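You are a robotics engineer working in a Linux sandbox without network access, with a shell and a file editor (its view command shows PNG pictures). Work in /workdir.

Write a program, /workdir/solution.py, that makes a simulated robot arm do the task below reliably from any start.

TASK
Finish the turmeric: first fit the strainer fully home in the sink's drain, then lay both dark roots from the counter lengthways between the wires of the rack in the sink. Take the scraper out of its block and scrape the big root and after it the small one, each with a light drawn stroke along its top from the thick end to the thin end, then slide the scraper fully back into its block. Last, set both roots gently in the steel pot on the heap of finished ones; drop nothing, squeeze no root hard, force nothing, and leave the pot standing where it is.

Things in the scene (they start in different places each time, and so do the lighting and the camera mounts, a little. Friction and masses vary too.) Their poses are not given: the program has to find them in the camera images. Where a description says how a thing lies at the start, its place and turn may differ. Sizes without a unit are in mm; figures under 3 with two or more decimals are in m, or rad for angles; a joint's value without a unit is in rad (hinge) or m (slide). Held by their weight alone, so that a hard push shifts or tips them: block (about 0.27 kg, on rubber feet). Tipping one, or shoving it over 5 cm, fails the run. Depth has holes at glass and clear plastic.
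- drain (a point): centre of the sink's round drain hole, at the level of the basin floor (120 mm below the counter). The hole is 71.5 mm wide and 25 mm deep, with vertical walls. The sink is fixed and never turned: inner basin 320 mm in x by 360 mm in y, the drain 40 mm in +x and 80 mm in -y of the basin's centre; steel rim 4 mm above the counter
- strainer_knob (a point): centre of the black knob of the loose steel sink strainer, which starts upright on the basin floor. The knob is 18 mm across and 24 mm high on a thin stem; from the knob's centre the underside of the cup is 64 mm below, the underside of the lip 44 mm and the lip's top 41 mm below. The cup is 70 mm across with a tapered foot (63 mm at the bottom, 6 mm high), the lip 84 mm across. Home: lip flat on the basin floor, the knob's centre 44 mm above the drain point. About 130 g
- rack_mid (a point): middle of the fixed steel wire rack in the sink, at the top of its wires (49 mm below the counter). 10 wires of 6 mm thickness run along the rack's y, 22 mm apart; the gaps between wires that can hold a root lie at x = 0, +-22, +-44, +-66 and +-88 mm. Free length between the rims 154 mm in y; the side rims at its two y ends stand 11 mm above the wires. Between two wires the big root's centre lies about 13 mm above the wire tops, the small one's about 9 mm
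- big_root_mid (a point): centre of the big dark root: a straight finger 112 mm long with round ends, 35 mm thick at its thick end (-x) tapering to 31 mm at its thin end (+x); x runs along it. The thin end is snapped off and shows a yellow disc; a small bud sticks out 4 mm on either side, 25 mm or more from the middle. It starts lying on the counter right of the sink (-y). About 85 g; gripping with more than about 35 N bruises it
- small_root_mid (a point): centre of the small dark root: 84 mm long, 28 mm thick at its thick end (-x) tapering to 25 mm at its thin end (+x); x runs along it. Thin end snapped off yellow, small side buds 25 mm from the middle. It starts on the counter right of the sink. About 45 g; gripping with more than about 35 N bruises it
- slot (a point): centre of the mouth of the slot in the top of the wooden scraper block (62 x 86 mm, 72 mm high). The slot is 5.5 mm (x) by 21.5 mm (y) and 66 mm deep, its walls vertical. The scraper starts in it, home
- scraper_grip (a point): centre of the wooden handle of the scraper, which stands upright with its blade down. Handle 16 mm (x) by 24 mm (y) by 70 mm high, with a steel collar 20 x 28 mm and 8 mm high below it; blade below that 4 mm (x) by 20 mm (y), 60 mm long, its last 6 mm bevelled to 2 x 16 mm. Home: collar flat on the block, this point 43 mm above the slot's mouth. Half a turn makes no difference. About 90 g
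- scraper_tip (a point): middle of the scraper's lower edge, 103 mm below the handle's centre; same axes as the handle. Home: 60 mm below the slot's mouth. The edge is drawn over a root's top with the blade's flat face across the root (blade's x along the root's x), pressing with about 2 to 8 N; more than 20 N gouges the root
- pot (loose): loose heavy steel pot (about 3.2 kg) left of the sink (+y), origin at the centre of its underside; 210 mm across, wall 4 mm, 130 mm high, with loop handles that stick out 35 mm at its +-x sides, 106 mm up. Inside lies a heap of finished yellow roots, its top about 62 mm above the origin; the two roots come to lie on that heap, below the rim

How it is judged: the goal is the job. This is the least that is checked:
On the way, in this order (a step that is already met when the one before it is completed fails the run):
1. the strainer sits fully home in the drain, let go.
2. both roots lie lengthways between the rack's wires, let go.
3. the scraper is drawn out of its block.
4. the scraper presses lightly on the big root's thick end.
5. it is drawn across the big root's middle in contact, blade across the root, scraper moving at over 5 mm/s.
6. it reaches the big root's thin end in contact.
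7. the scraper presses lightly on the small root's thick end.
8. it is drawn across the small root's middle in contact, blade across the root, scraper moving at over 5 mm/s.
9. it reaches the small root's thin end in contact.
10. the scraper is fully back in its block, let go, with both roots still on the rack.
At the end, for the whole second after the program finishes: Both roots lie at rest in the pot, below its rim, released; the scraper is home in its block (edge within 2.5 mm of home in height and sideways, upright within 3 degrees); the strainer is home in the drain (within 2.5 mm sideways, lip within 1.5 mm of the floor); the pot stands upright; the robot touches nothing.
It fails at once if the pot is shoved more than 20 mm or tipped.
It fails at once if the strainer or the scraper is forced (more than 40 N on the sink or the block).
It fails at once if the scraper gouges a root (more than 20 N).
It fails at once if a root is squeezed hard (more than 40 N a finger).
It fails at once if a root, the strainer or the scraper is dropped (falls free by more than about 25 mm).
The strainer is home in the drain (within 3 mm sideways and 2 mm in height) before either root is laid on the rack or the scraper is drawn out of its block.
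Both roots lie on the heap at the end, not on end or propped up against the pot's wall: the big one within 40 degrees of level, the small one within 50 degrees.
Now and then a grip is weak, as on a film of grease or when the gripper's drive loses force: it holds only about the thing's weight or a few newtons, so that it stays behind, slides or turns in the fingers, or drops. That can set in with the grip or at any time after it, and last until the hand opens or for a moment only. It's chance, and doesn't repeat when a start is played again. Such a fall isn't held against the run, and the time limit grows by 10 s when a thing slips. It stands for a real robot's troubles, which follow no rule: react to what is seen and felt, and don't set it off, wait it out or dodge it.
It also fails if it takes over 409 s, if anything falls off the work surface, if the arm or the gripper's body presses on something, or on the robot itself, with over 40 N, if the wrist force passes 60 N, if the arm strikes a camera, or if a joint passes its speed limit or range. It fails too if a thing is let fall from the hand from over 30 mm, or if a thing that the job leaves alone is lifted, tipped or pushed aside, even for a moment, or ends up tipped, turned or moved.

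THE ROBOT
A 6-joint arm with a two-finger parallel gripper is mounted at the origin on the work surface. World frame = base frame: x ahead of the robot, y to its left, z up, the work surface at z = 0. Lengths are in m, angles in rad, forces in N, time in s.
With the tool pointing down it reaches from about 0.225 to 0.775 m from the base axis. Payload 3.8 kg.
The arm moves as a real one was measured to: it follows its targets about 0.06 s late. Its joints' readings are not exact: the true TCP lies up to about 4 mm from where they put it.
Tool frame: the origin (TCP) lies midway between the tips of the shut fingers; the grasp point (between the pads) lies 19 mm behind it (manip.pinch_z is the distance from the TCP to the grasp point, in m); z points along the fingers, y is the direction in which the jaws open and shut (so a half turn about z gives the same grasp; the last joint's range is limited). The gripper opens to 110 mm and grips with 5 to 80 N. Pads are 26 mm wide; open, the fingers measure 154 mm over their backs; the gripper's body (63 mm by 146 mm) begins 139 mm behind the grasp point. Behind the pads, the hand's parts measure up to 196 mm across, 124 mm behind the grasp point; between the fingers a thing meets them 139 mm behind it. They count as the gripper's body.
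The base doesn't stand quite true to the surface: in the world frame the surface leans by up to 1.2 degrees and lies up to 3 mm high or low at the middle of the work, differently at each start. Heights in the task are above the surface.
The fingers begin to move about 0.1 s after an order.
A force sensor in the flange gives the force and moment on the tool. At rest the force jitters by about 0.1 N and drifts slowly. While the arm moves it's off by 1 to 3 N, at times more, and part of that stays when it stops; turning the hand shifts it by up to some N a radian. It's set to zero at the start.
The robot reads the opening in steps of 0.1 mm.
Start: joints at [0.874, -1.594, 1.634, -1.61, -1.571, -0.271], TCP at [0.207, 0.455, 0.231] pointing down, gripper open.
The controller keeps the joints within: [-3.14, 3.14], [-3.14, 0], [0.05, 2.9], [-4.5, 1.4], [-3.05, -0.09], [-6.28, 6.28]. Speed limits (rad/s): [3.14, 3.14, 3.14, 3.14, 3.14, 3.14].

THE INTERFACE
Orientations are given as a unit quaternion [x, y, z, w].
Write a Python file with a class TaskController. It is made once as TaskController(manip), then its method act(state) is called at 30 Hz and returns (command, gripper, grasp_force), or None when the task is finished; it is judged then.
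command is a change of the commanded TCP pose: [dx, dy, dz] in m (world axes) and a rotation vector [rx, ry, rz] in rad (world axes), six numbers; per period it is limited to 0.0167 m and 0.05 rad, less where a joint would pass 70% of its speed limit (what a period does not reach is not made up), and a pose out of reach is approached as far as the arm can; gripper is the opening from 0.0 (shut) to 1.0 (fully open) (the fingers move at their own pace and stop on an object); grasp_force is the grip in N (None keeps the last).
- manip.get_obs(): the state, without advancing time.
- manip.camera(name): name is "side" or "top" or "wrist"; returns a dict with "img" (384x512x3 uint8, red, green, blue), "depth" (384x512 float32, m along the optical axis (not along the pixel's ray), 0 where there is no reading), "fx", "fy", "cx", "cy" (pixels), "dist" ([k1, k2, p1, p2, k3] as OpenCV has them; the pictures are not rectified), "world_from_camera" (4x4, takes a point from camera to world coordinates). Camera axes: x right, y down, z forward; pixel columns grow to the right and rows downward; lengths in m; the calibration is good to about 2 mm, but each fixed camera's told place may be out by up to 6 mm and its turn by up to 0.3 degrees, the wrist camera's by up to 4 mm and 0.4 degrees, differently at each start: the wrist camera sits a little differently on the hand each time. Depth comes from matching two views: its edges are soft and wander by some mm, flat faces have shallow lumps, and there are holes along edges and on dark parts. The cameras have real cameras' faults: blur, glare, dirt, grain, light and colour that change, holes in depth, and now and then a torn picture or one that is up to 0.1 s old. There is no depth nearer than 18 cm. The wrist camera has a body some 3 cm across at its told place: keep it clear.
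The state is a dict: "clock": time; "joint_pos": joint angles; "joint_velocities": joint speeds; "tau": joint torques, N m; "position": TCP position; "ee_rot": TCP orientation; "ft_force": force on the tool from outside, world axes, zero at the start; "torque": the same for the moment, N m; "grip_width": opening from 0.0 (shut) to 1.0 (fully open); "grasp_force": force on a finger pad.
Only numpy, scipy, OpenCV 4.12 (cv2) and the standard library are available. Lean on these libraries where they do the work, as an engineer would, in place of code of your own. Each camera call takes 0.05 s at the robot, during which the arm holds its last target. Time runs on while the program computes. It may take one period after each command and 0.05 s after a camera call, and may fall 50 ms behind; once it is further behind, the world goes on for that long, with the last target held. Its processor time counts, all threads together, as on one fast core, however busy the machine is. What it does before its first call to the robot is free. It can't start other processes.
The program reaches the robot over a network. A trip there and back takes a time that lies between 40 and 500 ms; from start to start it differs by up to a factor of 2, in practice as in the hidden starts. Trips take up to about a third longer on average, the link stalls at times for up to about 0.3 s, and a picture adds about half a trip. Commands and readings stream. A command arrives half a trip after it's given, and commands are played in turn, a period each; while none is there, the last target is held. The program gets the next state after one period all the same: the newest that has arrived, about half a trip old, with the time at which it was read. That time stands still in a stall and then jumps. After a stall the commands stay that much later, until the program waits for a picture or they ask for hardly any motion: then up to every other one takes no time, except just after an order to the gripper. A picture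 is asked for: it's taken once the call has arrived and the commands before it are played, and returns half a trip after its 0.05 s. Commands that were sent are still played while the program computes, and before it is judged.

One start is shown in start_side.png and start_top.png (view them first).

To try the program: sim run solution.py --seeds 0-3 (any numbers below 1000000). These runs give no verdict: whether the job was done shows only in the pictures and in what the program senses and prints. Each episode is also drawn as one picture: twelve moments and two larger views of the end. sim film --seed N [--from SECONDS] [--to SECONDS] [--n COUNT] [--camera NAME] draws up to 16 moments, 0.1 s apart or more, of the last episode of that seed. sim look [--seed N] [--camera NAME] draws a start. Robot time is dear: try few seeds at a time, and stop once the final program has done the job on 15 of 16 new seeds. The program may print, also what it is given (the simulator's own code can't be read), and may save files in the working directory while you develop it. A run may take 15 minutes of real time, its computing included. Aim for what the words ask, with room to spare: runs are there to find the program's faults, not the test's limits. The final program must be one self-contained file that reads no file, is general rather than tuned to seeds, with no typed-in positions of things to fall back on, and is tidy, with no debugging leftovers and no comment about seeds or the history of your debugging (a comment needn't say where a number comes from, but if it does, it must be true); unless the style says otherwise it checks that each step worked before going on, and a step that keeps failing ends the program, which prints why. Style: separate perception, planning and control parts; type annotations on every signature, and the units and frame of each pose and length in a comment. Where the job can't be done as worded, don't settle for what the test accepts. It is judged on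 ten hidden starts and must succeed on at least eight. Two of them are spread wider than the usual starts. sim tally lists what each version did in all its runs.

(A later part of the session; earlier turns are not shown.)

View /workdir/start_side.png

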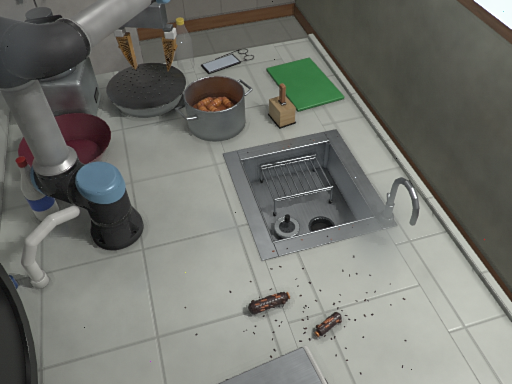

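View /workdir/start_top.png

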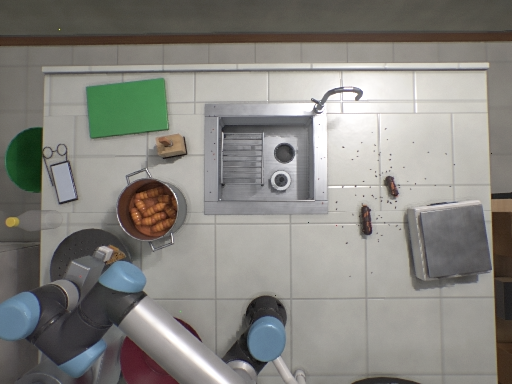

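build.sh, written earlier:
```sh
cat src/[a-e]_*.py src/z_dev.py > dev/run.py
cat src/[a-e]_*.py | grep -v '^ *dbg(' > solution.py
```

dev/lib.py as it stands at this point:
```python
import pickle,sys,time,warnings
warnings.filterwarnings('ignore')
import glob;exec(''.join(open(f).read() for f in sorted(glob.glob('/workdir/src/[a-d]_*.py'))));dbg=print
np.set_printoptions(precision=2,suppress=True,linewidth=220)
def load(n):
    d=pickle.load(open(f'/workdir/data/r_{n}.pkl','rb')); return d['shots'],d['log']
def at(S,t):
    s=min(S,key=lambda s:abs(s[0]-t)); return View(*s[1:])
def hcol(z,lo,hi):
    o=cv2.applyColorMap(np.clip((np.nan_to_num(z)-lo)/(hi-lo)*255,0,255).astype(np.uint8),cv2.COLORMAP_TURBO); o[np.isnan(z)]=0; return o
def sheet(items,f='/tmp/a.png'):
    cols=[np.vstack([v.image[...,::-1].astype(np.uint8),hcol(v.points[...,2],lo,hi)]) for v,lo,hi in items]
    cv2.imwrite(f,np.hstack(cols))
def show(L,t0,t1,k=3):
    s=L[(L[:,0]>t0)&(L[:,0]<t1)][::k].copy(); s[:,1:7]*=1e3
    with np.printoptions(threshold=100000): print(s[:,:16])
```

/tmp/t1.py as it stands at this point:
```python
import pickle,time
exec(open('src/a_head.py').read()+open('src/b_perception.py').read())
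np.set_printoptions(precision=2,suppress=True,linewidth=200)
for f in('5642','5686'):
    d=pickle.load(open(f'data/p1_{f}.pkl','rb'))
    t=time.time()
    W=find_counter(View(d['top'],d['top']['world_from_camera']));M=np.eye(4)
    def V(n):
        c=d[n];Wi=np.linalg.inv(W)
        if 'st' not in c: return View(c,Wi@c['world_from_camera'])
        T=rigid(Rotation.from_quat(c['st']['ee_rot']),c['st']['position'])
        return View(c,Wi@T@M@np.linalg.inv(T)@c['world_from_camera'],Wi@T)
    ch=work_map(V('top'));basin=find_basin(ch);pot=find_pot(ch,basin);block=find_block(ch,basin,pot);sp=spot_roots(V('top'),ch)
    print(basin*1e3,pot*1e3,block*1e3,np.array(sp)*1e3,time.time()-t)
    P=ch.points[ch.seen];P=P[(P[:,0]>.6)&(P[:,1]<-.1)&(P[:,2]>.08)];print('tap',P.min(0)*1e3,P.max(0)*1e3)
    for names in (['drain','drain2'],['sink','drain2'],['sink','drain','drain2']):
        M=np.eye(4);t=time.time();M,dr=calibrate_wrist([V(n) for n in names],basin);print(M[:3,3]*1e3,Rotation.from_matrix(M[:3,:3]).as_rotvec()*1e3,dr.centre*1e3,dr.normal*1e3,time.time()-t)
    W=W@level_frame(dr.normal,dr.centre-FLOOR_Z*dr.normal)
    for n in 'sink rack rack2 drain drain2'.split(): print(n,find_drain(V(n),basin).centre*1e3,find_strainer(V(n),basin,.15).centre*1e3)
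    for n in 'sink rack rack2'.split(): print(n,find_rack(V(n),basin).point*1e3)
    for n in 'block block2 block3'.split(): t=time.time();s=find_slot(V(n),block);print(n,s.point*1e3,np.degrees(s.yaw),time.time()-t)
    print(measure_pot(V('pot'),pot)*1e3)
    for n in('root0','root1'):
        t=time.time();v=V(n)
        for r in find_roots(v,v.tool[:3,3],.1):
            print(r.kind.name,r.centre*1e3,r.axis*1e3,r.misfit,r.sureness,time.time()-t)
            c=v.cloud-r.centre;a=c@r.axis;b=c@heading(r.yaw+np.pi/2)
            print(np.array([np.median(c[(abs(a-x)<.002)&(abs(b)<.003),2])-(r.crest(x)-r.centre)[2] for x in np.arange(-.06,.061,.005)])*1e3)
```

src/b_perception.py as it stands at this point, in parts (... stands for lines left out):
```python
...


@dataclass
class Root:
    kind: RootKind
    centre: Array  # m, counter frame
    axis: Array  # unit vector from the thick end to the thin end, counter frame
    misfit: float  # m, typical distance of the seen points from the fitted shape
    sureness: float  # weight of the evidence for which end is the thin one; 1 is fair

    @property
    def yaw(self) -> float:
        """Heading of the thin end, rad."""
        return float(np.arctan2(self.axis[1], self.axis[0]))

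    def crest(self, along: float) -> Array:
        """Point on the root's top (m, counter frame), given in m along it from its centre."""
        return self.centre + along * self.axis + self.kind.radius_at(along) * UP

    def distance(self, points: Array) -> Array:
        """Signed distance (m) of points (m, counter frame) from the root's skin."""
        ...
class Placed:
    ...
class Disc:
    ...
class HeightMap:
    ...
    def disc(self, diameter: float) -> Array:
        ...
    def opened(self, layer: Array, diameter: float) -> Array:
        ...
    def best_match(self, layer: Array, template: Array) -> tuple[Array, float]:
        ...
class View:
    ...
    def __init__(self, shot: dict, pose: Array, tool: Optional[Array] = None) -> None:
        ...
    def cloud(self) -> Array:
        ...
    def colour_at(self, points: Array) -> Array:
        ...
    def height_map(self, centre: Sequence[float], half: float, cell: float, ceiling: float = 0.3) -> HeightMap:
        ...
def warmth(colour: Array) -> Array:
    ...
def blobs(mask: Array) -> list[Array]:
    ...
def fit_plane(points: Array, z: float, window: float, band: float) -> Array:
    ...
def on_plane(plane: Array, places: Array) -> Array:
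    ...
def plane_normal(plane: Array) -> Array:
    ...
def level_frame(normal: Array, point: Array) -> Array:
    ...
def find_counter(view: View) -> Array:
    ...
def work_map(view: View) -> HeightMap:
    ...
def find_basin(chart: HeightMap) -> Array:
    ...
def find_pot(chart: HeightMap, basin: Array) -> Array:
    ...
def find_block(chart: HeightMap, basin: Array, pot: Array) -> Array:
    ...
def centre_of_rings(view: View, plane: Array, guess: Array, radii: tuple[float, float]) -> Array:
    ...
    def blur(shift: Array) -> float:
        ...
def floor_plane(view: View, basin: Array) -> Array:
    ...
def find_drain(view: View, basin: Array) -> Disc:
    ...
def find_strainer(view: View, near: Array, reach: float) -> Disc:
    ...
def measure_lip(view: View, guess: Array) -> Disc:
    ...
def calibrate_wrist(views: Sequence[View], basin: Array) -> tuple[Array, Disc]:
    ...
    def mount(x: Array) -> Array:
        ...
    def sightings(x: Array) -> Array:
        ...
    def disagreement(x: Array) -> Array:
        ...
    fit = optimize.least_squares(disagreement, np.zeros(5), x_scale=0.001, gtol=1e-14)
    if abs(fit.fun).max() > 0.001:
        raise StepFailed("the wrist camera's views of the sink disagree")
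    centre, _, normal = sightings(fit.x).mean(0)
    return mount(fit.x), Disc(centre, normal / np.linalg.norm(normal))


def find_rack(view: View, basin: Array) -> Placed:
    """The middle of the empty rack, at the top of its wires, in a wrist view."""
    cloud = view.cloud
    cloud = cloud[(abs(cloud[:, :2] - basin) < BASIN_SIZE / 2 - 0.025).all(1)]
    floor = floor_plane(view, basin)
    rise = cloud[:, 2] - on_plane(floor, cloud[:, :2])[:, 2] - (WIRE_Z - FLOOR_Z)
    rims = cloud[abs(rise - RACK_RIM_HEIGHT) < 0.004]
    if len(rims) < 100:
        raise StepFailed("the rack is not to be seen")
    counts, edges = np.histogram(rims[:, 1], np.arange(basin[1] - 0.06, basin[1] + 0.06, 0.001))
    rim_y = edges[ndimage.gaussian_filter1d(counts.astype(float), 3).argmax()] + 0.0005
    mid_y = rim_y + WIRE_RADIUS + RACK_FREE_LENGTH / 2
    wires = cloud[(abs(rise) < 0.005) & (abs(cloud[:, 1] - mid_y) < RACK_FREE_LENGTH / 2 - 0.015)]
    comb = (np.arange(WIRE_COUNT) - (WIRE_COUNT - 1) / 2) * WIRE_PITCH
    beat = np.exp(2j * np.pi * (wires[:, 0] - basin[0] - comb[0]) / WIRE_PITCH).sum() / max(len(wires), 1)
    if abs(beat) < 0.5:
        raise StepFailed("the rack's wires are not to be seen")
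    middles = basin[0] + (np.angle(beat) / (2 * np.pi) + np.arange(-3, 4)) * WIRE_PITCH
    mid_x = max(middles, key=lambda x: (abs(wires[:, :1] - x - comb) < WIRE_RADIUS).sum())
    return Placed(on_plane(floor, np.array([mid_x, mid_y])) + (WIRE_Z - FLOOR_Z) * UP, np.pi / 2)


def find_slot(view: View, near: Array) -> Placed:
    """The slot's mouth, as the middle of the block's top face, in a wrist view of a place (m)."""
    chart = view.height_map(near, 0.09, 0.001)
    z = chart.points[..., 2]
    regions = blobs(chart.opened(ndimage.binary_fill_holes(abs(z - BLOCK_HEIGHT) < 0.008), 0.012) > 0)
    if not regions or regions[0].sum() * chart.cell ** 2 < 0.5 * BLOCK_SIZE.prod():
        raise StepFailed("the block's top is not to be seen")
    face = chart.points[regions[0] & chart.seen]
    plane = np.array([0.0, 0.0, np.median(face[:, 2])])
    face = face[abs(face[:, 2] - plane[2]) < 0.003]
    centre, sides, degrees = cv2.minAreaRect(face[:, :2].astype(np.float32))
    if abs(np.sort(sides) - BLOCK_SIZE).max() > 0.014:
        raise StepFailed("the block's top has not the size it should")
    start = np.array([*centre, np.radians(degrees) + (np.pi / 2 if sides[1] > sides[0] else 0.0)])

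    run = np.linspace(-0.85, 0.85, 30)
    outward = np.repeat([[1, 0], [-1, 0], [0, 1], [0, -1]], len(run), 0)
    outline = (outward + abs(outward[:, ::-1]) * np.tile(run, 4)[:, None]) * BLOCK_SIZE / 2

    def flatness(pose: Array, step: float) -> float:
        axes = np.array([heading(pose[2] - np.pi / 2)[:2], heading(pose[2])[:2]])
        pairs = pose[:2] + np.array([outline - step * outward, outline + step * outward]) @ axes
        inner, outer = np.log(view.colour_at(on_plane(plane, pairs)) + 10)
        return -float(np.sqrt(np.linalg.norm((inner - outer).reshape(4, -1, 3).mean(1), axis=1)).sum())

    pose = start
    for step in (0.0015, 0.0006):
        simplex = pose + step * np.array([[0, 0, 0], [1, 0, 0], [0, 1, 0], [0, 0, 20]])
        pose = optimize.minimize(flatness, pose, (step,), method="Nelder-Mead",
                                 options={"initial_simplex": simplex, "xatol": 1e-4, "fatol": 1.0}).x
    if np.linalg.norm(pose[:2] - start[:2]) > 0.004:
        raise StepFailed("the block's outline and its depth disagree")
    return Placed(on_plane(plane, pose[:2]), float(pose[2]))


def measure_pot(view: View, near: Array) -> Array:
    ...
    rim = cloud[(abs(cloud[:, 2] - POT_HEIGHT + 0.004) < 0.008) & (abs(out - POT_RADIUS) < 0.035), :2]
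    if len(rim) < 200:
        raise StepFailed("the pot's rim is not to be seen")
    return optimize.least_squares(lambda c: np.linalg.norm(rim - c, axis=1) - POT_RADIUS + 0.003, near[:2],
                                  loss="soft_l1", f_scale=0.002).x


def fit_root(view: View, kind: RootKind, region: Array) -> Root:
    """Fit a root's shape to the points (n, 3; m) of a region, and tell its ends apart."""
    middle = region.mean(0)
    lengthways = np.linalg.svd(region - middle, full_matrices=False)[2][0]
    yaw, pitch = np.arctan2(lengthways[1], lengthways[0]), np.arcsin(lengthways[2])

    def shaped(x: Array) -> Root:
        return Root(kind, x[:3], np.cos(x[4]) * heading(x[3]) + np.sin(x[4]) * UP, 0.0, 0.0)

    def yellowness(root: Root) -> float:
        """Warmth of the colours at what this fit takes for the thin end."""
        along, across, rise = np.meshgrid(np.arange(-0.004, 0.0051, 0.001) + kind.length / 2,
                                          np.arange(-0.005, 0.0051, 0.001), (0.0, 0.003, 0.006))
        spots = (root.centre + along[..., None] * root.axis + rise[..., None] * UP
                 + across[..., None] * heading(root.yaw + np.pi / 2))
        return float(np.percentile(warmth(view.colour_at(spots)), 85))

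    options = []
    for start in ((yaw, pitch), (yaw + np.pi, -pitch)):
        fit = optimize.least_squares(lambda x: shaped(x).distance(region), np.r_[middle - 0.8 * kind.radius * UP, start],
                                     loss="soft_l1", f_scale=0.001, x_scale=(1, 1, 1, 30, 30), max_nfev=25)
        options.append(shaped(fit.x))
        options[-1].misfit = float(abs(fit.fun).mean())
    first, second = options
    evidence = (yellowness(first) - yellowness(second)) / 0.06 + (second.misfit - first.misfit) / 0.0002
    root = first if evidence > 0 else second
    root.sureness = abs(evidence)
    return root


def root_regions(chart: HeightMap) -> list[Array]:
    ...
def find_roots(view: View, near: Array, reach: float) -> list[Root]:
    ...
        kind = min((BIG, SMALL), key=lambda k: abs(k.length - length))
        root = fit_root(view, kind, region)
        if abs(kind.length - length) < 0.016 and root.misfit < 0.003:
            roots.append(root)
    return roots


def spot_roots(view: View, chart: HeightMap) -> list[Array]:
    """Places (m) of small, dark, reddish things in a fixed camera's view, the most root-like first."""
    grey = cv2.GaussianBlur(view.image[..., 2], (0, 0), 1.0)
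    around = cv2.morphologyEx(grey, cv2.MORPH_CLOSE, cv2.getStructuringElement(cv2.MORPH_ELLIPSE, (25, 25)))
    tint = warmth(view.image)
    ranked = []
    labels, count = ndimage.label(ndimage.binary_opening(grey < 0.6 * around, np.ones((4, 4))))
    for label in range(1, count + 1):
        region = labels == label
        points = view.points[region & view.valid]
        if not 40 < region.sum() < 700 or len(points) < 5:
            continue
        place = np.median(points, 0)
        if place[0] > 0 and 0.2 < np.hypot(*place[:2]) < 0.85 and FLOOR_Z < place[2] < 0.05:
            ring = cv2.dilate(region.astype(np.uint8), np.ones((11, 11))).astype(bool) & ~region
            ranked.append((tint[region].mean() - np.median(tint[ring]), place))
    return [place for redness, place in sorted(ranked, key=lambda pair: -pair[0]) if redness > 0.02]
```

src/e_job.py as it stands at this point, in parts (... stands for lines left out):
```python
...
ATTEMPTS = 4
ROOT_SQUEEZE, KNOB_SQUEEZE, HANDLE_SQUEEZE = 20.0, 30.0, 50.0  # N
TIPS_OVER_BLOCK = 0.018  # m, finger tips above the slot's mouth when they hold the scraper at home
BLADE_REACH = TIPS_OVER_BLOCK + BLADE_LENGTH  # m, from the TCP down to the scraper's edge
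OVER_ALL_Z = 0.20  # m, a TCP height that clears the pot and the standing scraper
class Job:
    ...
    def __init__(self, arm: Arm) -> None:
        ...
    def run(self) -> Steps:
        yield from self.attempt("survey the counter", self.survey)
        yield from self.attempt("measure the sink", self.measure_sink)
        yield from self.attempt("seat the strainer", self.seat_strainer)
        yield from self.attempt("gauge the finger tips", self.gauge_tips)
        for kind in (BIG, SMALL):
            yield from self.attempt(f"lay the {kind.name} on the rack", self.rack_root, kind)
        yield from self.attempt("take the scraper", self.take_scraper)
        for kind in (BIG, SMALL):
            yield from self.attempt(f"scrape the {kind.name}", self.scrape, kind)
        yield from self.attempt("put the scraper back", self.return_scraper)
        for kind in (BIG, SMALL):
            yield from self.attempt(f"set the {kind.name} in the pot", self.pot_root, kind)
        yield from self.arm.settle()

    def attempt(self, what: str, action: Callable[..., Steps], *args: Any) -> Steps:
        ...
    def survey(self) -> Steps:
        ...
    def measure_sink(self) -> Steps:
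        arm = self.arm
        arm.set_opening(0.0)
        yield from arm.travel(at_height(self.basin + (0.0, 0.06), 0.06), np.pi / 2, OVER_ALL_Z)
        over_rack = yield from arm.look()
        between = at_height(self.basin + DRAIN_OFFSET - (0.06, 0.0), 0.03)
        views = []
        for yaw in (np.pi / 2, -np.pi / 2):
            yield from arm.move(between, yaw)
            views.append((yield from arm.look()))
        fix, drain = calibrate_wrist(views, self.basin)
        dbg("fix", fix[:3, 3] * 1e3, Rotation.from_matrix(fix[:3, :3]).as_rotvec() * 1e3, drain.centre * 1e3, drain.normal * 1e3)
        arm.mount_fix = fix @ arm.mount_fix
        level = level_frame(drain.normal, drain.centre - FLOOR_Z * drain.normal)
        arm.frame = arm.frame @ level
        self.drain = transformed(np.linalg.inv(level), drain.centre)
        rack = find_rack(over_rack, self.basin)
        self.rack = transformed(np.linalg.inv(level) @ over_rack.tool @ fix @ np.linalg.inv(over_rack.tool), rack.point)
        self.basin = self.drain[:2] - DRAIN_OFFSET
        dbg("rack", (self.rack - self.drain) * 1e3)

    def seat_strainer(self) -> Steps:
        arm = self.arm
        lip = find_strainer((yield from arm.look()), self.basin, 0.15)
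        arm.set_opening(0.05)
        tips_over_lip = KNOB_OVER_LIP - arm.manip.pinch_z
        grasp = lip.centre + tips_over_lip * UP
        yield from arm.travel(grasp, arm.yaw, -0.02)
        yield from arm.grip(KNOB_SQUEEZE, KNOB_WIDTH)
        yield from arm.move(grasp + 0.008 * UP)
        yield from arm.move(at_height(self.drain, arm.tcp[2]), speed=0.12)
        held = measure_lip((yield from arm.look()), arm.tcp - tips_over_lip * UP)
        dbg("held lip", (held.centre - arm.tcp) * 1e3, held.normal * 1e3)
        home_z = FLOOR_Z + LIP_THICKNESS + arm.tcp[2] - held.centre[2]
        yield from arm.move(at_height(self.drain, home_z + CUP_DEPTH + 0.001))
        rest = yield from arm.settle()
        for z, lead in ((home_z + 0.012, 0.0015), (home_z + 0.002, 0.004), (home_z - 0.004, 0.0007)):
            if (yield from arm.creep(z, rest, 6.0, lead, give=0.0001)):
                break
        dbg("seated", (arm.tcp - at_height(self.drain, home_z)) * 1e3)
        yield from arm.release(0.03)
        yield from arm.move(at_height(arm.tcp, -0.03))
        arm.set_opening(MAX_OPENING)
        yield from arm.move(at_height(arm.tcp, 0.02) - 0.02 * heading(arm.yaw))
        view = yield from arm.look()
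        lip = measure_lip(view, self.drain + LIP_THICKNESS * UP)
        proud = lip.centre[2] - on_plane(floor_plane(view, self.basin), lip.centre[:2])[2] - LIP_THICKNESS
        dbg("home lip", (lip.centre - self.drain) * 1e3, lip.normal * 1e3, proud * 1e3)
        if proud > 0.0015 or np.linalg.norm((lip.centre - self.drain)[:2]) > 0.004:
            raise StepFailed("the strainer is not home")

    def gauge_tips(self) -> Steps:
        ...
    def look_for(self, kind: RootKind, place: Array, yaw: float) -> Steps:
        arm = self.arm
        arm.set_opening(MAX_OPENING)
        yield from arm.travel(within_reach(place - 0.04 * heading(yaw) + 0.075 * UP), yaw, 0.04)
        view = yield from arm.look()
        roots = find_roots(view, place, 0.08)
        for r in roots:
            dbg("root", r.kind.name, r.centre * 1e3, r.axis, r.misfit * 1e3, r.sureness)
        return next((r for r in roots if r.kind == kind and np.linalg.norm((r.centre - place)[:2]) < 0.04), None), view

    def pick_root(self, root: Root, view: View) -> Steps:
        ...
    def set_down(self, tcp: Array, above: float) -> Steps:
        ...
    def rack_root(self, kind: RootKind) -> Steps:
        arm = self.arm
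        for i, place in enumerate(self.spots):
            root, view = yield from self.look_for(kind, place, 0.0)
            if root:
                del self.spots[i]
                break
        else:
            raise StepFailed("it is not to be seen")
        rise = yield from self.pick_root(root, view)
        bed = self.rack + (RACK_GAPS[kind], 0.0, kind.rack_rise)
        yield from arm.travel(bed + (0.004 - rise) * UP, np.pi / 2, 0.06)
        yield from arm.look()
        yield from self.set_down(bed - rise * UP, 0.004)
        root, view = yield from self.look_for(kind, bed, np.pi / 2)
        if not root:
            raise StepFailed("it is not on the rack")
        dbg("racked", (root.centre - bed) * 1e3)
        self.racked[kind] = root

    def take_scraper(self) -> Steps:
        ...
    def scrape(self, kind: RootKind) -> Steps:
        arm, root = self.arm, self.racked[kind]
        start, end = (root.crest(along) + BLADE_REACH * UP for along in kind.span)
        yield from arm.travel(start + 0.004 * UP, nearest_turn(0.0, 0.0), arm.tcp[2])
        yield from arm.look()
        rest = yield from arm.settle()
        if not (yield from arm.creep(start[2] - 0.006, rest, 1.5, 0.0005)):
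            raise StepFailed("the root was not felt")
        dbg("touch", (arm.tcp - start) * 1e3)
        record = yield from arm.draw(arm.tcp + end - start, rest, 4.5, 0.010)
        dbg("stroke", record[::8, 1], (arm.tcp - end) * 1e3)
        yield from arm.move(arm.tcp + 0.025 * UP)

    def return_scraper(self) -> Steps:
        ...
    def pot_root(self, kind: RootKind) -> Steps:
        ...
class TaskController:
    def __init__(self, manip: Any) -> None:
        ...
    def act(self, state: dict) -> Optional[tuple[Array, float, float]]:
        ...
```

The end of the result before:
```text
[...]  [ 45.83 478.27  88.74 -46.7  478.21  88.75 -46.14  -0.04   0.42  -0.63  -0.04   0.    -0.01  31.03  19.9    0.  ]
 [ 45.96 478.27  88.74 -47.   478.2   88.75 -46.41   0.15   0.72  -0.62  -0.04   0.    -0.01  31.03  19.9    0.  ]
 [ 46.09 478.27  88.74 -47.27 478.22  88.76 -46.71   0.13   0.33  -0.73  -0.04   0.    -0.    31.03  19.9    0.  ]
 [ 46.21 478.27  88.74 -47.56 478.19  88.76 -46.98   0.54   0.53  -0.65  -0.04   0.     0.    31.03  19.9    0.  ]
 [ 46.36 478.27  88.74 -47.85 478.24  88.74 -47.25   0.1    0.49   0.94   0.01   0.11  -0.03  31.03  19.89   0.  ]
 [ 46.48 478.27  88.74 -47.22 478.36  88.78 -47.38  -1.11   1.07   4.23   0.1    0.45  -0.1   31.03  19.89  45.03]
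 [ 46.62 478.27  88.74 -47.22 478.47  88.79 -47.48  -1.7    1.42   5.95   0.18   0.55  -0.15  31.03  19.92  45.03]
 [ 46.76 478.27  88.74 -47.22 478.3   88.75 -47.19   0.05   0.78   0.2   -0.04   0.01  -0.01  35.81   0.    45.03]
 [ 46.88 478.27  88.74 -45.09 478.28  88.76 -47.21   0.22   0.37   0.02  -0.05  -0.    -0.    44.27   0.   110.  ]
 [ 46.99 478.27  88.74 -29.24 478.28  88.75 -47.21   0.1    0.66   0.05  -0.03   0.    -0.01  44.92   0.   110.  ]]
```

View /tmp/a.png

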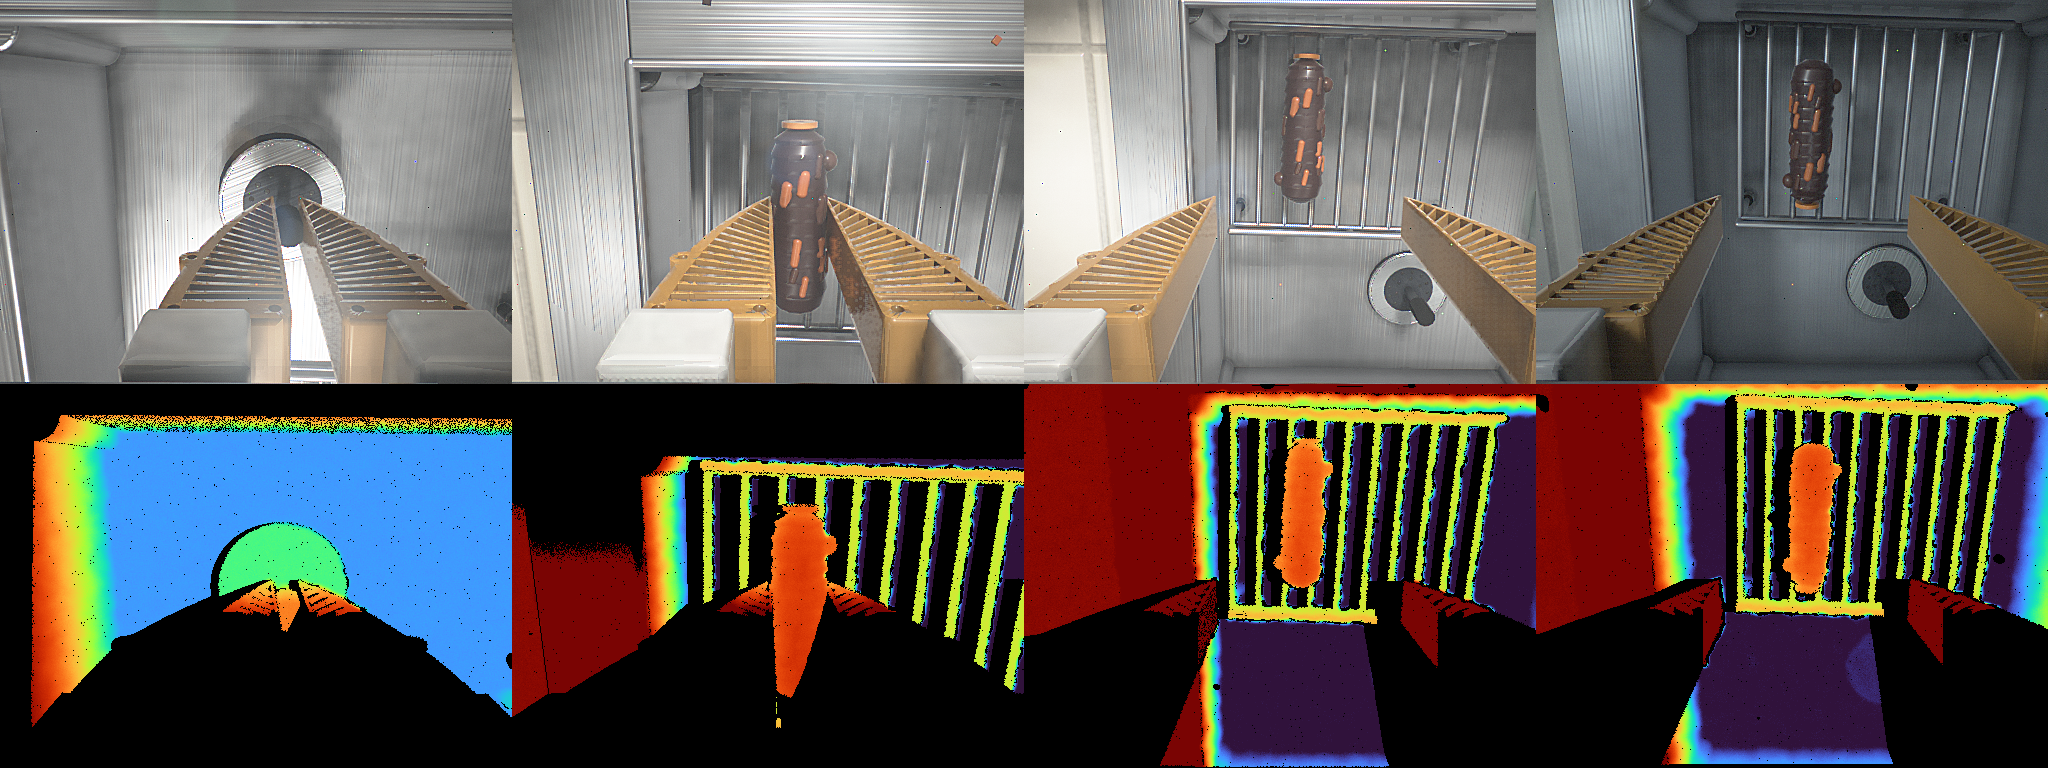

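```bash
cd /workdir; cat > dev/ed.py <<'E'
import re
def sub(f,a,b):
    s=open(f).read(); assert s.count(a)==1,(s.count(a),a); open(f,'w').write(s.replace(a,b))
def between(f,a,b,new):
    s=open(f).read(); assert s.count(a)==1,(s.count(a),a); i=s.index(a); j=s.index(b,i+1) if b else len(s); open(f,'w').write(s[:i]+new+s[j:])
A,B,C,D,E=['/workdir/src/'+n for n in('a_head.py','b_perception.py','c_planning.py','d_control.py','e_job.py')]
E
cat > /tmp/e.py <<'EOF'
exec(open('dev/ed.py').read())
between(B,'def find_rack','def find_slot','''def find_rack(view: View, basin: Array) -> Placed:
    """The middle of the empty rack, at the top of its wires, in a wrist view."""
    cloud = view.cloud
    cloud = cloud[(abs(cloud[:, :2] - basin) < BASIN_SIZE / 2 - 0.008).all(1)]
    floor = floor_plane(view, basin)
    rise = cloud[:, 2] - on_plane(floor, cloud[:, :2])[:, 2] - (WIRE_Z - FLOOR_Z)
    wires = cloud[abs(rise + 0.001) < 0.004, :2] - basin
    rims = cloud[abs(rise - RACK_RIM_HEIGHT + 0.001) < 0.004, :2] - basin
    if len(wires) < 1000 or len(rims) < 100:
        raise StepFailed("the rack is not to be seen")

    turns = np.radians(np.arange(-15, 15.1, 0.25))
    across = wires[:: len(wires) // 3000 + 1] @ np.array([np.cos(turns), np.sin(turns)])
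    comb = (np.arange(WIRE_COUNT) - (WIRE_COUNT - 1) / 2) * WIRE_PITCH
    beats = np.exp(2j * np.pi * (across - comb[0]) / WIRE_PITCH).mean(0)
    best = abs(beats).argmax()
    if abs(beats[best]) < 0.4:
        raise StepFailed("the rack's wires are not to be seen")
    middles = (np.angle(beats[best]) / (2 * np.pi) + np.arange(-3, 4)) * WIRE_PITCH
    mid_x = max(middles, key=lambda x: (abs(across[:, best, None] - x - comb) < WIRE_RADIUS).sum())

    x_axis, y_axis = heading(turns[best])[:2], heading(turns[best] + np.pi / 2)[:2]
    counts, edges = np.histogram(rims @ y_axis, np.arange(-0.0605, 0.06, 0.001))
    inner_rim = edges[ndimage.gaussian_filter1d(counts.astype(float), 3).argmax()] + 0.0005
    middle = basin + mid_x * x_axis + (inner_rim + WIRE_RADIUS + RACK_FREE_LENGTH / 2) * y_axis
    return Placed(on_plane(floor, middle) + (WIRE_Z - FLOOR_Z) * UP, turns[best] + np.pi / 2)


''')
between(B,'def fit_root','def spot_roots','''def fit_root(start: Root, points: Array) -> tuple[Root, float]:
    """The root moved to fit points (n, 3; m) of its skin, and their mean distance from it (m)."""
    points = points[:: len(points) // 700 + 1]

    def shaped(x: Array) -> Root:
        return Root(start.kind, x[:3], np.cos(x[4]) * heading(x[3]) + np.sin(x[4]) * UP)

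    fit = optimize.least_squares(lambda x: shaped(x).distance(points), np.r_[start.centre, start.yaw, start.slope],
                                 loss="soft_l1", f_scale=0.001, x_scale=(1, 1, 1, 30, 30), max_nfev=20)
    return shaped(fit.x), float(abs(fit.fun).mean())


def tip_yellowness(view: View, root: Root) -> float:
    """Warmth of the colours where the root's thin end should show its yellow disc."""
    along, across, rise = np.meshgrid(np.arange(-0.004, 0.0051, 0.001) + root.kind.length / 2,
                                      np.arange(-0.005, 0.0051, 0.001), (0.002, 0.005, 0.008))
    spots = (root.centre + along[..., None] * root.axis + rise[..., None] * UP
             + across[..., None] * heading(root.yaw + np.pi / 2))
    return float(np.percentile(warmth(view.colour_at(spots)), 85))


def measure_root(view: View, cloud: Array, guess: Root) -> Optional[Root]:
    """Refine a guess on a view's points (n, 3; m) and tell the ends apart; None if no dark root is there."""
    kind = guess.kind
    cloud = cloud[(abs(cloud - guess.centre) < 0.07).all(1)]
    offset = cloud - guess.centre
    above = offset[:, 2] - (offset @ guess.axis) * guess.axis[2]
    skin = cloud[(abs(guess.distance(cloud)) < 0.005) & (above > 0.003)]
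    if len(skin) < 250:
        return None
    (one, misfit), (other, other_misfit) = (fit_root(Root(kind, guess.centre, sign * guess.axis), skin)
                                            for sign in (1, -1))
    lead = (tip_yellowness(view, one) - tip_yellowness(view, other)) / 0.06 + (other_misfit - misfit) / 0.0002
    root = one if lead > 0 else other
    snug = skin[abs(root.distance(skin)) < 0.002]
    slices, _ = np.histogram((snug - root.centre) @ root.axis, 10, (-0.45 * kind.length, 0.45 * kind.length))
    tint = np.percentile(warmth(view.colour_at(skin[::5])), 30)
    dbg("cand", kind.name, root.centre * 1e3, root.axis, misfit * 1e3, lead, slices, tint)
    if min(misfit, other_misfit) > 0.0016 or slices.min() < 0.15 * slices.mean() or tint > 0.25:
        return None
    return root


def find_roots(view: View, near: Array, reach: float) -> list[Root]:
    """The dark roots that a wrist view shows within a reach (m) of a place (m).

    Root-sized islands in slices of the height map, or in its dark parts, are tried against a root's shape."""
    chart = view.height_map(near, reach + 0.07, 0.0015)
    z = cv2.medianBlur(chart.points[..., 2].astype(np.float32), 3)
    stout = chart.opened(z, 0.015)
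    relief = stout - chart.opened(stout, 0.05)
    red = cv2.medianBlur(chart.colour[..., 0].astype(np.uint8), 11)
    masks = [stout > level for level in np.arange(max(stout.min(), FLOOR_Z), min(stout.max(), POT_HEIGHT), 0.004)]
    masks += [relief > level for level in (0.005, 0.010, 0.018)]
    masks += [chart.opened((red < level) & (relief > 0.002), 0.015) > 0 for level in (50, 80, 120)]
    cloud, roots, tried = view.cloud, [], []
    for mask in masks:
        for outline in cv2.findContours(mask.astype(np.uint8), cv2.RETR_LIST, cv2.CHAIN_APPROX_SIMPLE)[0]:
            width, length = np.sort(cv2.minAreaRect(outline)[1]) * chart.cell
            kind = min((BIG, SMALL), key=lambda k: abs(k.length - 0.003 - length))
            if abs(kind.length - length) > 0.018 or not 0.018 < width < 0.048:
                continue
            region = (cv2.fillPoly(np.zeros(mask.shape, np.uint8), [outline], 1) > 0) & mask & chart.seen
            points = chart.points[region]
            if len(points) < 300:
                continue
            middle = points.mean(0)
            if (np.linalg.norm((middle - near)[:2]) > reach or any(r.distance(middle[None]) < 0.004 for r in roots)
                    or any(np.linalg.norm(middle - place) < 0.002 for place in tried)):
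                continue
            tried.append(middle)
            axis = np.linalg.svd(points - middle, full_matrices=False)[2][0]
            root = measure_root(view, cloud, fit_root(Root(kind, middle - 0.8 * kind.radius * UP, axis), points)[0])
            if root:
                roots.append(root)
    return roots


''')
sub(B,'''    misfit: float  # m, typical distance of the seen points from the fitted shape
    sureness: float  # weight of the evidence for which end is the thin one; 1 is fair
''','')
sub(B,'''    def crest(''','''    @property
    def slope(self) -> float:
        """Rise towards the thin end, rad."""
        return float(np.arcsin(self.axis[2]))

    def crest(''')
sub(E,'''        for r in roots:
            dbg("root", r.kind.name, r.centre * 1e3, r.axis, r.misfit * 1e3, r.sureness)
''','')
between(E,'        yield from arm.travel(at_height(self.basin + (0.0, 0.06)','        between =','')
sub(E,'''        for yaw in (np.pi / 2, -np.pi / 2):
            yield from arm.move(between, yaw)''','''        for yaw in (-np.pi / 2, np.pi / 2):
            yield from arm.travel(between, yaw, arm.tcp[2])''')
between(E,'        rack = find_rack(over','    def seat_strainer','''        self.basin = self.drain[:2] - DRAIN_OFFSET

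    def measure_rack(self) -> Steps:
        yield from self.arm.move(at_height(self.basin + (-0.02, 0.04), 0.07), np.pi / 2)
        self.rack = find_rack((yield from self.arm.look()), self.basin)
        dbg("rack", (self.rack.point - self.drain) * 1e3, np.degrees(self.rack.yaw))

''')
sub(E,'''        yield from self.attempt("gauge''','''        yield from self.attempt("measure the rack", self.measure_rack)
        yield from self.attempt("gauge''')
sub(E,'''        bed = self.rack + (RACK_GAPS[kind], 0.0, kind.rack_rise)
        yield from arm.travel(bed + (0.004 - rise) * UP, np.pi / 2, 0.06)''','''        bed = self.rack.point + RACK_GAPS[kind] * heading(self.rack.yaw - np.pi / 2) + kind.rack_rise * UP
        yield from arm.travel(bed + (0.004 - rise) * UP, self.rack.yaw, 0.06)''')
sub(E,'nearest_turn(0.0, 0.0)','self.rack.yaw - np.pi / 2')
EOF
python3 /tmp/e.py; sh build.sh;  python3 -c "
exec(open('dev/lib.py').read())
for n,ts in((91277,(35.3,36.9,48.4)),(1215,(39.4,41.3,54.5))):
  S,L=load(n)
  for t in ts:
    v=at(S,t);t0=time.time();r=find_roots(v,v.tool[:3,3],.15);print(len(r),time.time()-t0)
  v=View(*S[2][1:]);r=find_rack(v,v.tool[:2,3]-(0,.06));print(r.point*1e3,np.degrees(r.yaw))
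" && sim run dev/run.py --seeds 3-4
```

```text
cand small root [ 369.85 -406.14   12.93] [-0.73 -0.69 -0.02] 0.6864265382960607 -3.283465372613778 [285 367 328 320 318 302 283 286 294 129] 0.035605505
1 0.08644652366638184
cand big root [ 550.25 -373.5    16.84] [ 0.91  0.42 -0.01] 0.7328089677141997 3.2994777210384543 [332 549 537 514 543 547 548 505 581 432] 0.032434035
cand small root [ 369.68 -404.69   13.64] [-0.72 -0.69 -0.  ] 0.7560301808854818 -3.33536381420052 [259 240 218 230 200 200 195 215 184  51] 0.030753544
2 0.09279513359069824
cand big root [588.97  76.63 -66.07] [-0.04 -1.    0.03] 1.0570817144592441 -3.268726098362393 [ 64  97 102  98  86  91  81  86  88  59] -0.008738294
cand big root [478.88  89.16 -38.28] [ 0.05  1.   -0.02] 0.7447045068336142 3.7555324573181346 [362 544 533 541 542 568 528 527 592 451] 0.037735853
2 0.10324525833129883
[523.15  82.83 -47.94] 87.75
cand small root [ 334.36 -378.81   12.34] [ 0.54 -0.84 -0.  ] 0.754984688529886 3.040961616508992 [216 327 324 311 297 271 285 270 319 162] 0.01340629
1 0.07206940650939941
cand big root [ 527.54 -351.1    16.55] [-0.02 -1.   -0.01] 0.7075143083333335 3.751739841389282 [460 524 522 496 520 480 512 465 497 285] 0.0062267254
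1 0.06863737106323242
cand big root [633.09  68.58 -66.08] [-0.01 -1.    0.02] 1.0918934306026888 -4.294117318757225 [ 62  98  88  98  94 102  87  92  88  66] -0.049427766
cand small root [569.5   89.   -62.63] [-0.01 -1.    0.03] 0.9742667758249531 -0.016905092951518312 [41 72 69 65 66 65 69 58 71 54] -0.062334064
cand big root [521.45  79.74 -37.77] [-0.03 -1.   -0.02] 0.7506134991624543 -3.9654800106083465 [535 653 604 578 519 555 508 475 461 291] 0.010723918
3 0.13655853271484375
[561.82  80.1  -52.84] 88.25
seed 3: ran (158.45 s, 0.83 s of it while the program computed)
  peaks (forces smoothed over 0.04 s; joint_speed as a share of its limit): {'wrist_N': 10.76, 'joint_speed': 0.43}
  printed:
       0.3 s  done: survey the counter
        10.8 fix [-1.95  0.15  0.  ] [ 2.77 -2.34 -0.  ] [ 595.36  -86.91 -131.78] [  2.8   -7.87 999.97]
      10.8 s  done: measure the sink
        16.2 held lip [ -0.23   0.55 -22.  ] [ -2.48  -3.04 999.99]
        21.9 seated [-0.11  0.03  1.41]
        23.8 home lip [-0.3  -0.16  4.03] [  -0.47    1.54 1000.  ] 0.335
      23.8 s  done: seat the strainer
        25.4 rack [-40.23 166.01  70.35] 89.5
      25.4 s  done: measure the rack
        31.9 gauge -1.236 -1.105
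      32.5 s  done: gauge the finger tips
        34.7 cand small root [ 600.97 -340.09   14.78] [ 0.84  0.54 -0.01] 0.739 3.329 [208 349 349 322 326 280 302 327 359 245] 0.047
        36.1 cand big root [ 487.27 -350.3    17.19] [ 0.38 -0.92 -0.01] 0.723 3.591 [457 574 531 551 524 560 539 539 570 395] 0.041
        47.0 set down [-0.    0.   -0.29]
        49.0 cand big root [512.22  81.04 -37.43] [ 0.03  1.   -0.02] 0.719 4.011 [400 538 522 565 548 561 570 531 631 454] 0.043
        49.0 racked [ 0.73  2.58 -0.78]
      49.0 s  done: lay the big root on the rack
        51.6 cand small root [ 601.32 -339.74   14.79] [ 0.84  0.54 -0.01] 0.703 3.585 [209 332 350 316 334 287 305 329 356 217] 0.045
        60.3 set down [0.   0.   0.58]
        62.3 cand big root [600.07  65.3  -43.52] [ 0.06  1.   -0.02] 0.982 4.142 [  0   0  31 406 443 421 396 412 408 379] 0.046
        62.3 cand big root [648.58  72.05 -65.89] [-0.01 -1.    0.04] 1.24 -0.121 [49 56 72 76 77 66 57 71 79 72] -0.023
        62.3 cand big root [600.2   65.39 -43.6 ] [ 0.06  1.   -0.02] 1.033 -4.07 [  0   0  36 407 433 420 396 403 416 380] 0.047
        62.3 cand big root [600.07  65.61 -43.54] [ 0.07  1.   -0.02] 1.003 -4.081 [  0   0  38 416 440 422 396 408 412 370] 0.047
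        62.3 cand small root [600.69  79.21 -40.56] [ 0.06  1.   -0.03] 0.721 3.941 [244 316 328 344 309 322 315 307 345 219] 0.049
        62.3 racked [1.2  1.52 0.09]
      62.3 s  done: lay the small root on the rack
        65.2 slot [569.97 305.22  71.6 ] 1.344
        66.4 slot [570.57 305.31  71.63] 1.335
      71.7 s  done: take the scraper
        77.9 touch [-0.    0.    1.18]
        87.6 stroke [ 1.71  2.64  3.24  3.41  3.52  3.54  3.92  4.34  4.08  4.16  4.24  3.96  4.21  4.23  3.91  2.02  0.2  -0.35  1.79  3.71  3.67  3.95  4.15  3.27  0.09 -0.05  0.55  1.69  3.73  4.58  3.82  0.6  -0.21 -0.2   0.96  2.94
      3.81] [-0.    0.   -0.59]
      88.0 s  done: scrape the big root
        93.0 touch [-0.    0.    0.39]
        100.3 stroke [1.75 2.09 2.73 2.89 3.39 3.18 3.66 4.16 4.39 4.27 4.15 4.35 4.35 1.61 0.12 2.46 3.67 4.07 2.75 0.04 0.82 3.54 3.64 3.57 1.11 0.48 2.71 3.15] [-0.    0.   -0.45]
     100.7 s  done: scrape the small root
        113.5 home -0.135
        115.4 slot [570.23 305.21  71.37] 1.343
     115.4 s  done: put the scraper back
        117.1 bed [-12.    16.    72.33] 1.047
        120.2 cand big root [512.31  80.76 -37.43] [ 0.02  1.   -0.02] 0.727 4.198 [394 537 520 535 552 548 544 538 622 480] 0.043
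        129.8 set down [ 0.    0.   -0.58]
     131.9 s  done: set the big root in the pot
        132.7 bed [ 32.   -16.    69.77] 0.524
        136.1 cand big root [646.59  25.57 -64.11] [ 0.11  0.99 -0.05] 1.547 -0.526 [  0  16 165  99  89  79  71  79  72  34] -0.025
        136.1 cand small root [647.82  36.35 -61.33] [ 0.02 -1.    0.05] 0.992 -0.938 [20 46 55 61 45 54 61 63 59 94] -0.019
        136.1 cand big root [599.78  66.08 -43.64] [ 0.08  1.   -0.02] 1.05 4.265 [  0   0  34 420 421 420 402 391 408 346] 0.049
        136.1 cand big root [600.11  66.25 -43.59] [ 0.08  1.   -0.02] 0.986 4.222 [  0   0  39 417 415 427 405 387 414 341] 0.045
        136.1 cand big root [599.99  66.   -43.67] [ 0.08  1.   -0.02] 1.048 -4.268 [  0   0  33 406 422 422 398 396 415 355] 0.048
        136.1 cand big root [599.85  65.86 -43.65] [ 0.08  1.   -0.02] 0.972 4.34 [  0   0  32 411 417 421 403 394 406 351] 0.046
        136.1 cand big root [602.38  93.95 -45.32] [-0.09 -0.99  0.1 ] 1.037 -0.787 [  0   0   9 342 393 387 408 445 423 416] 0.05
        136.1 cand small root [600.6   79.79 -40.69] [ 0.06  1.   -0.03] 0.765 3.638 [241 328 315 335 326 306 300 309 342 194] 0.047
        136.1 cand small root [647.68 122.83 -61.51] [0.02 1.   0.07] 1.19 -0.022 [ 8 27 45 60 56 54 81 80 79 59] -0.022
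     139.1 s  failed to set the small root in the pot: it slipped from the fingers
        141.9 bed [36.   -8.   69.55] -1.571
        145.3 cand big root [599.93  65.99 -43.57] [ 0.08  1.   -0.02] 0.894 4.114 [  0   0  42 406 436 439 405 404 432 363] 0.046
        145.3 cand big root [600.2   65.66 -43.52] [ 0.06  1.   -0.02] 0.979 -4.279 [  0   0  29 391 441 436 405 403 442 375] 0.048
        145.3 cand big root [602.37  93.77 -45.14] [-0.08 -0.99  0.1 ] 0.976 -0.631 [  0   0   5 356 421 403 414 450 441 392] 0.047
        145.3 cand small root [600.67  79.08 -40.58] [ 0.05  1.   -0.03] 0.771 3.855 [217 312 326 338 325 310 305 318 351 237] 0.049
        154.1 set down [0.   0.   1.27]
     156.2 s  done: set the small root in the pot
        hold 14.0-21.9 width 14.9 [14.9,14.9] force 30.0 [30.0@15.5,30.0]
        hold 39.2-47.0 width 31.1 [31.1,31.1] force 19.9 [19.9@41.7,19.9]
        hold 54.1-60.3 width 24.2 [24.2,24.2] force 17.7 [17.6@56.0,17.7]
        hold 68.2-113.5 width 13.7 [13.7,13.7] force 50.0 [50.0@79.7,50.0]
        hold 122.3-129.8 width 30.5 [30.5,30.5] force 19.9 [19.9@129.8,19.9]
        hold 138.7-139.1 width 26.5 [14.4,26.5] force 1.3 [0.2@139.1,1.3]
        hold 147.4-154.1 width 24.1 [24.1,24.1] force 20.0 [20.0@154.1,20.0]
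    saved data/r_75587.pkl
seed 4: ran (155.16 s, 0.74 s of it while the program computed)
  peaks (forces smoothed over 0.04 s; joint_speed as a share of its limit): {'wrist_N': 7.32, 'joint_speed': 0.52}
  printed:
       0.4 s  done: survey the counter
        11.0 fix [-1.32  0.31  0.  ] [ 1.11 -2.13  0.  ] [ 621.07  -76.64 -126.8 ] [  2.55  -3.8  999.99]
      11.0 s  done: measure the sink
        16.5 held lip [ -0.08  -0.8  -21.67] [ -3.55   1.16 999.99]
        22.3 seated [-0.   -0.    1.75]
        24.2 home lip [-0.34  0.07  4.14] [   0.92    0.88 1000.  ] 0.409
      24.2 s  done: seat the strainer
        25.8 rack [-80.59 172.14  70.28] 91.25
      25.8 s  done: measure the rack
        29.9 gauge -1.05 4.303
      30.4 s  done: gauge the finger tips
        32.7 cand small root [ 503.6  -338.51   13.93] [-0.77  0.64 -0.01] 0.764 -3.863 [258 374 357 335 316 298 294 302 309 164] 0.035
        33.8 cand big root [ 483.74 -428.98   17.68] [-0.99  0.12 -0.02] 0.763 -3.719 [516 644 577 564 529 537 498 479 474 301] 0.035
        43.5 set down [ 0.   -0.   -0.37]
        45.5 cand small root [546.87  51.12 -62.52] [ 0.08 -1.    0.03] 1.056 -0.228 [15 37 51 52 40 42 50 57 61 88] -0.041
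        45.5 cand big root [497.48  93.02 -37.33] [ 0.01 -1.   -0.02] 0.714 -3.726 [554 636 503 482 504 536 473 416 348 165] 0.027
        45.5 racked [ 0.67 -1.04 -0.61]
      45.5 s  done: lay the big root on the rack
        48.3 cand small root [ 503.73 -338.61   13.89] [-0.77  0.63 -0.01] 0.769 -3.946 [279 395 352 336 329 296 294 305 309 171] 0.034
        57.9 set down [ 0.   -0.    0.68]
        60.0 cand big root [585.15  82.91 -44.86] [0.01 1.   0.07] 1.013 -0.586 [  0   0  19 347 387 376 349 413 482 465] 0.029
        60.0 cand big root [585.27  83.16 -44.76] [0.02 1.   0.07] 0.971 -0.491 [  0   0  22 355 389 368 359 417 469 469] 0.028
        60.0 cand big root [585.79 110.14 -43.89] [-0.02 -1.    0.  ] 0.984 -4.328 [  0   0  58 491 444 395 349 384 410 314] 0.03
        60.0 cand small root [585.5   96.78 -40.5 ] [-0.01 -1.   -0.01] 0.74 -3.525 [259 380 339 315 306 297 293 292 284 194] 0.03
        60.0 racked [0.71 0.8  0.21]
      60.0 s  done: lay the small root on the rack
        62.9 slot [619.08 310.29  71.87] 1.128
        64.2 slot [621.02 309.17  72.08] 1.135
      69.7 s  done: take the scraper
        76.5 touch [ 0.   -0.    0.72]
        86.1 stroke [ 1.73  3.39  3.17  3.4   3.69  3.56  3.72  4.17  4.4   4.5   4.49  4.2   4.32  4.42  4.07  3.15  0.37 -0.61  0.49  3.31  4.36  4.2   3.92  0.93 -0.55 -0.65  1.36  4.23  4.24  4.37  2.97  0.19 -0.37  0.47  2.8   3.55] [ 0.   -0.   -0.75]
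      86.4 s  done: scrape the big root
        91.7 touch [-0.   -0.    0.55]
        99.0 stroke [1.62 2.62 2.82 3.18 3.63 3.53 3.85 3.58 4.13 4.17 4.31 4.26 3.97 4.01 4.27 4.19 3.83 3.99 4.01 3.92 5.41 5.28 4.26 4.44 4.17 4.09 3.58 0.83] [-0.   -0.    1.87]
      99.3 s  done: scrape the small root
        113.4 home -0.121
        115.3 slot [619.78 309.88  71.84] 1.127
     115.3 s  done: put the scraper back
        116.9 bed [24.   -4.   73.66] -1.047
        120.2 cand big root [497.56  93.26 -37.42] [ 0.02 -1.   -0.02] 0.776 -4.209 [533 576 578 544 462 547 482 377 370 296] 0.028
        133.2 set down [-0.   -0.   -0.13]
     135.3 s  done: set the big root in the pot
        136.1 bed [-24.   -24.    70.63] -1.047
        141.1 cand small root [613.94  39.95 -61.79] [-0.12  0.99  0.04] 1.404 0.459 [ 12  19 112  45  23  44  54  54  30   4] -0.035
        141.1 cand big root [586.53  65.87 -44.32] [-0.02 -1.   -0.01] 1.127 -0.041 [  0  21 417 457 358 300 351 367 277  28] 0.027
        141.1 cand small root [586.25  60.02 -40.66] [-0.01 -1.   -0.02] 0.802 4.04 [319 353 334 295 262 263 269 272 252  86] 0.028
        150.7 set down [ 0.   -0.    0.27]
     152.8 s  done: set the small root in the pot
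        hold 14.2-22.3 width 14.9 [14.9,14.9] force 30.0 [30.0@20.6,30.0]
        hold 36.3-43.5 width 31.0 [31.0,31.0] force 19.9 [19.9@38.5,19.9]
        hold 50.9-57.9 width 24.6 [24.6,24.6] force 20.0 [20.0@53.1,20.0]
        hold 66.2-113.4 width 13.9 [13.9,13.9] force 50.0 [50.0@71.1,50.0]
        hold 125.8-133.2 width 31.1 [31.1,31.1] force 19.9 [19.9@133.2,19.9]
        hold 143.2-150.7 width 24.6 [24.6,24.6] force 20.0 [20.0@143.4,20.0]
    saved data/r_92629.pkl
seed 3 drawn, picture: /workdir/pics/film_7_3.png
seed 4 drawn, picture: /workdir/pics/film_7_4.png
2 run
```

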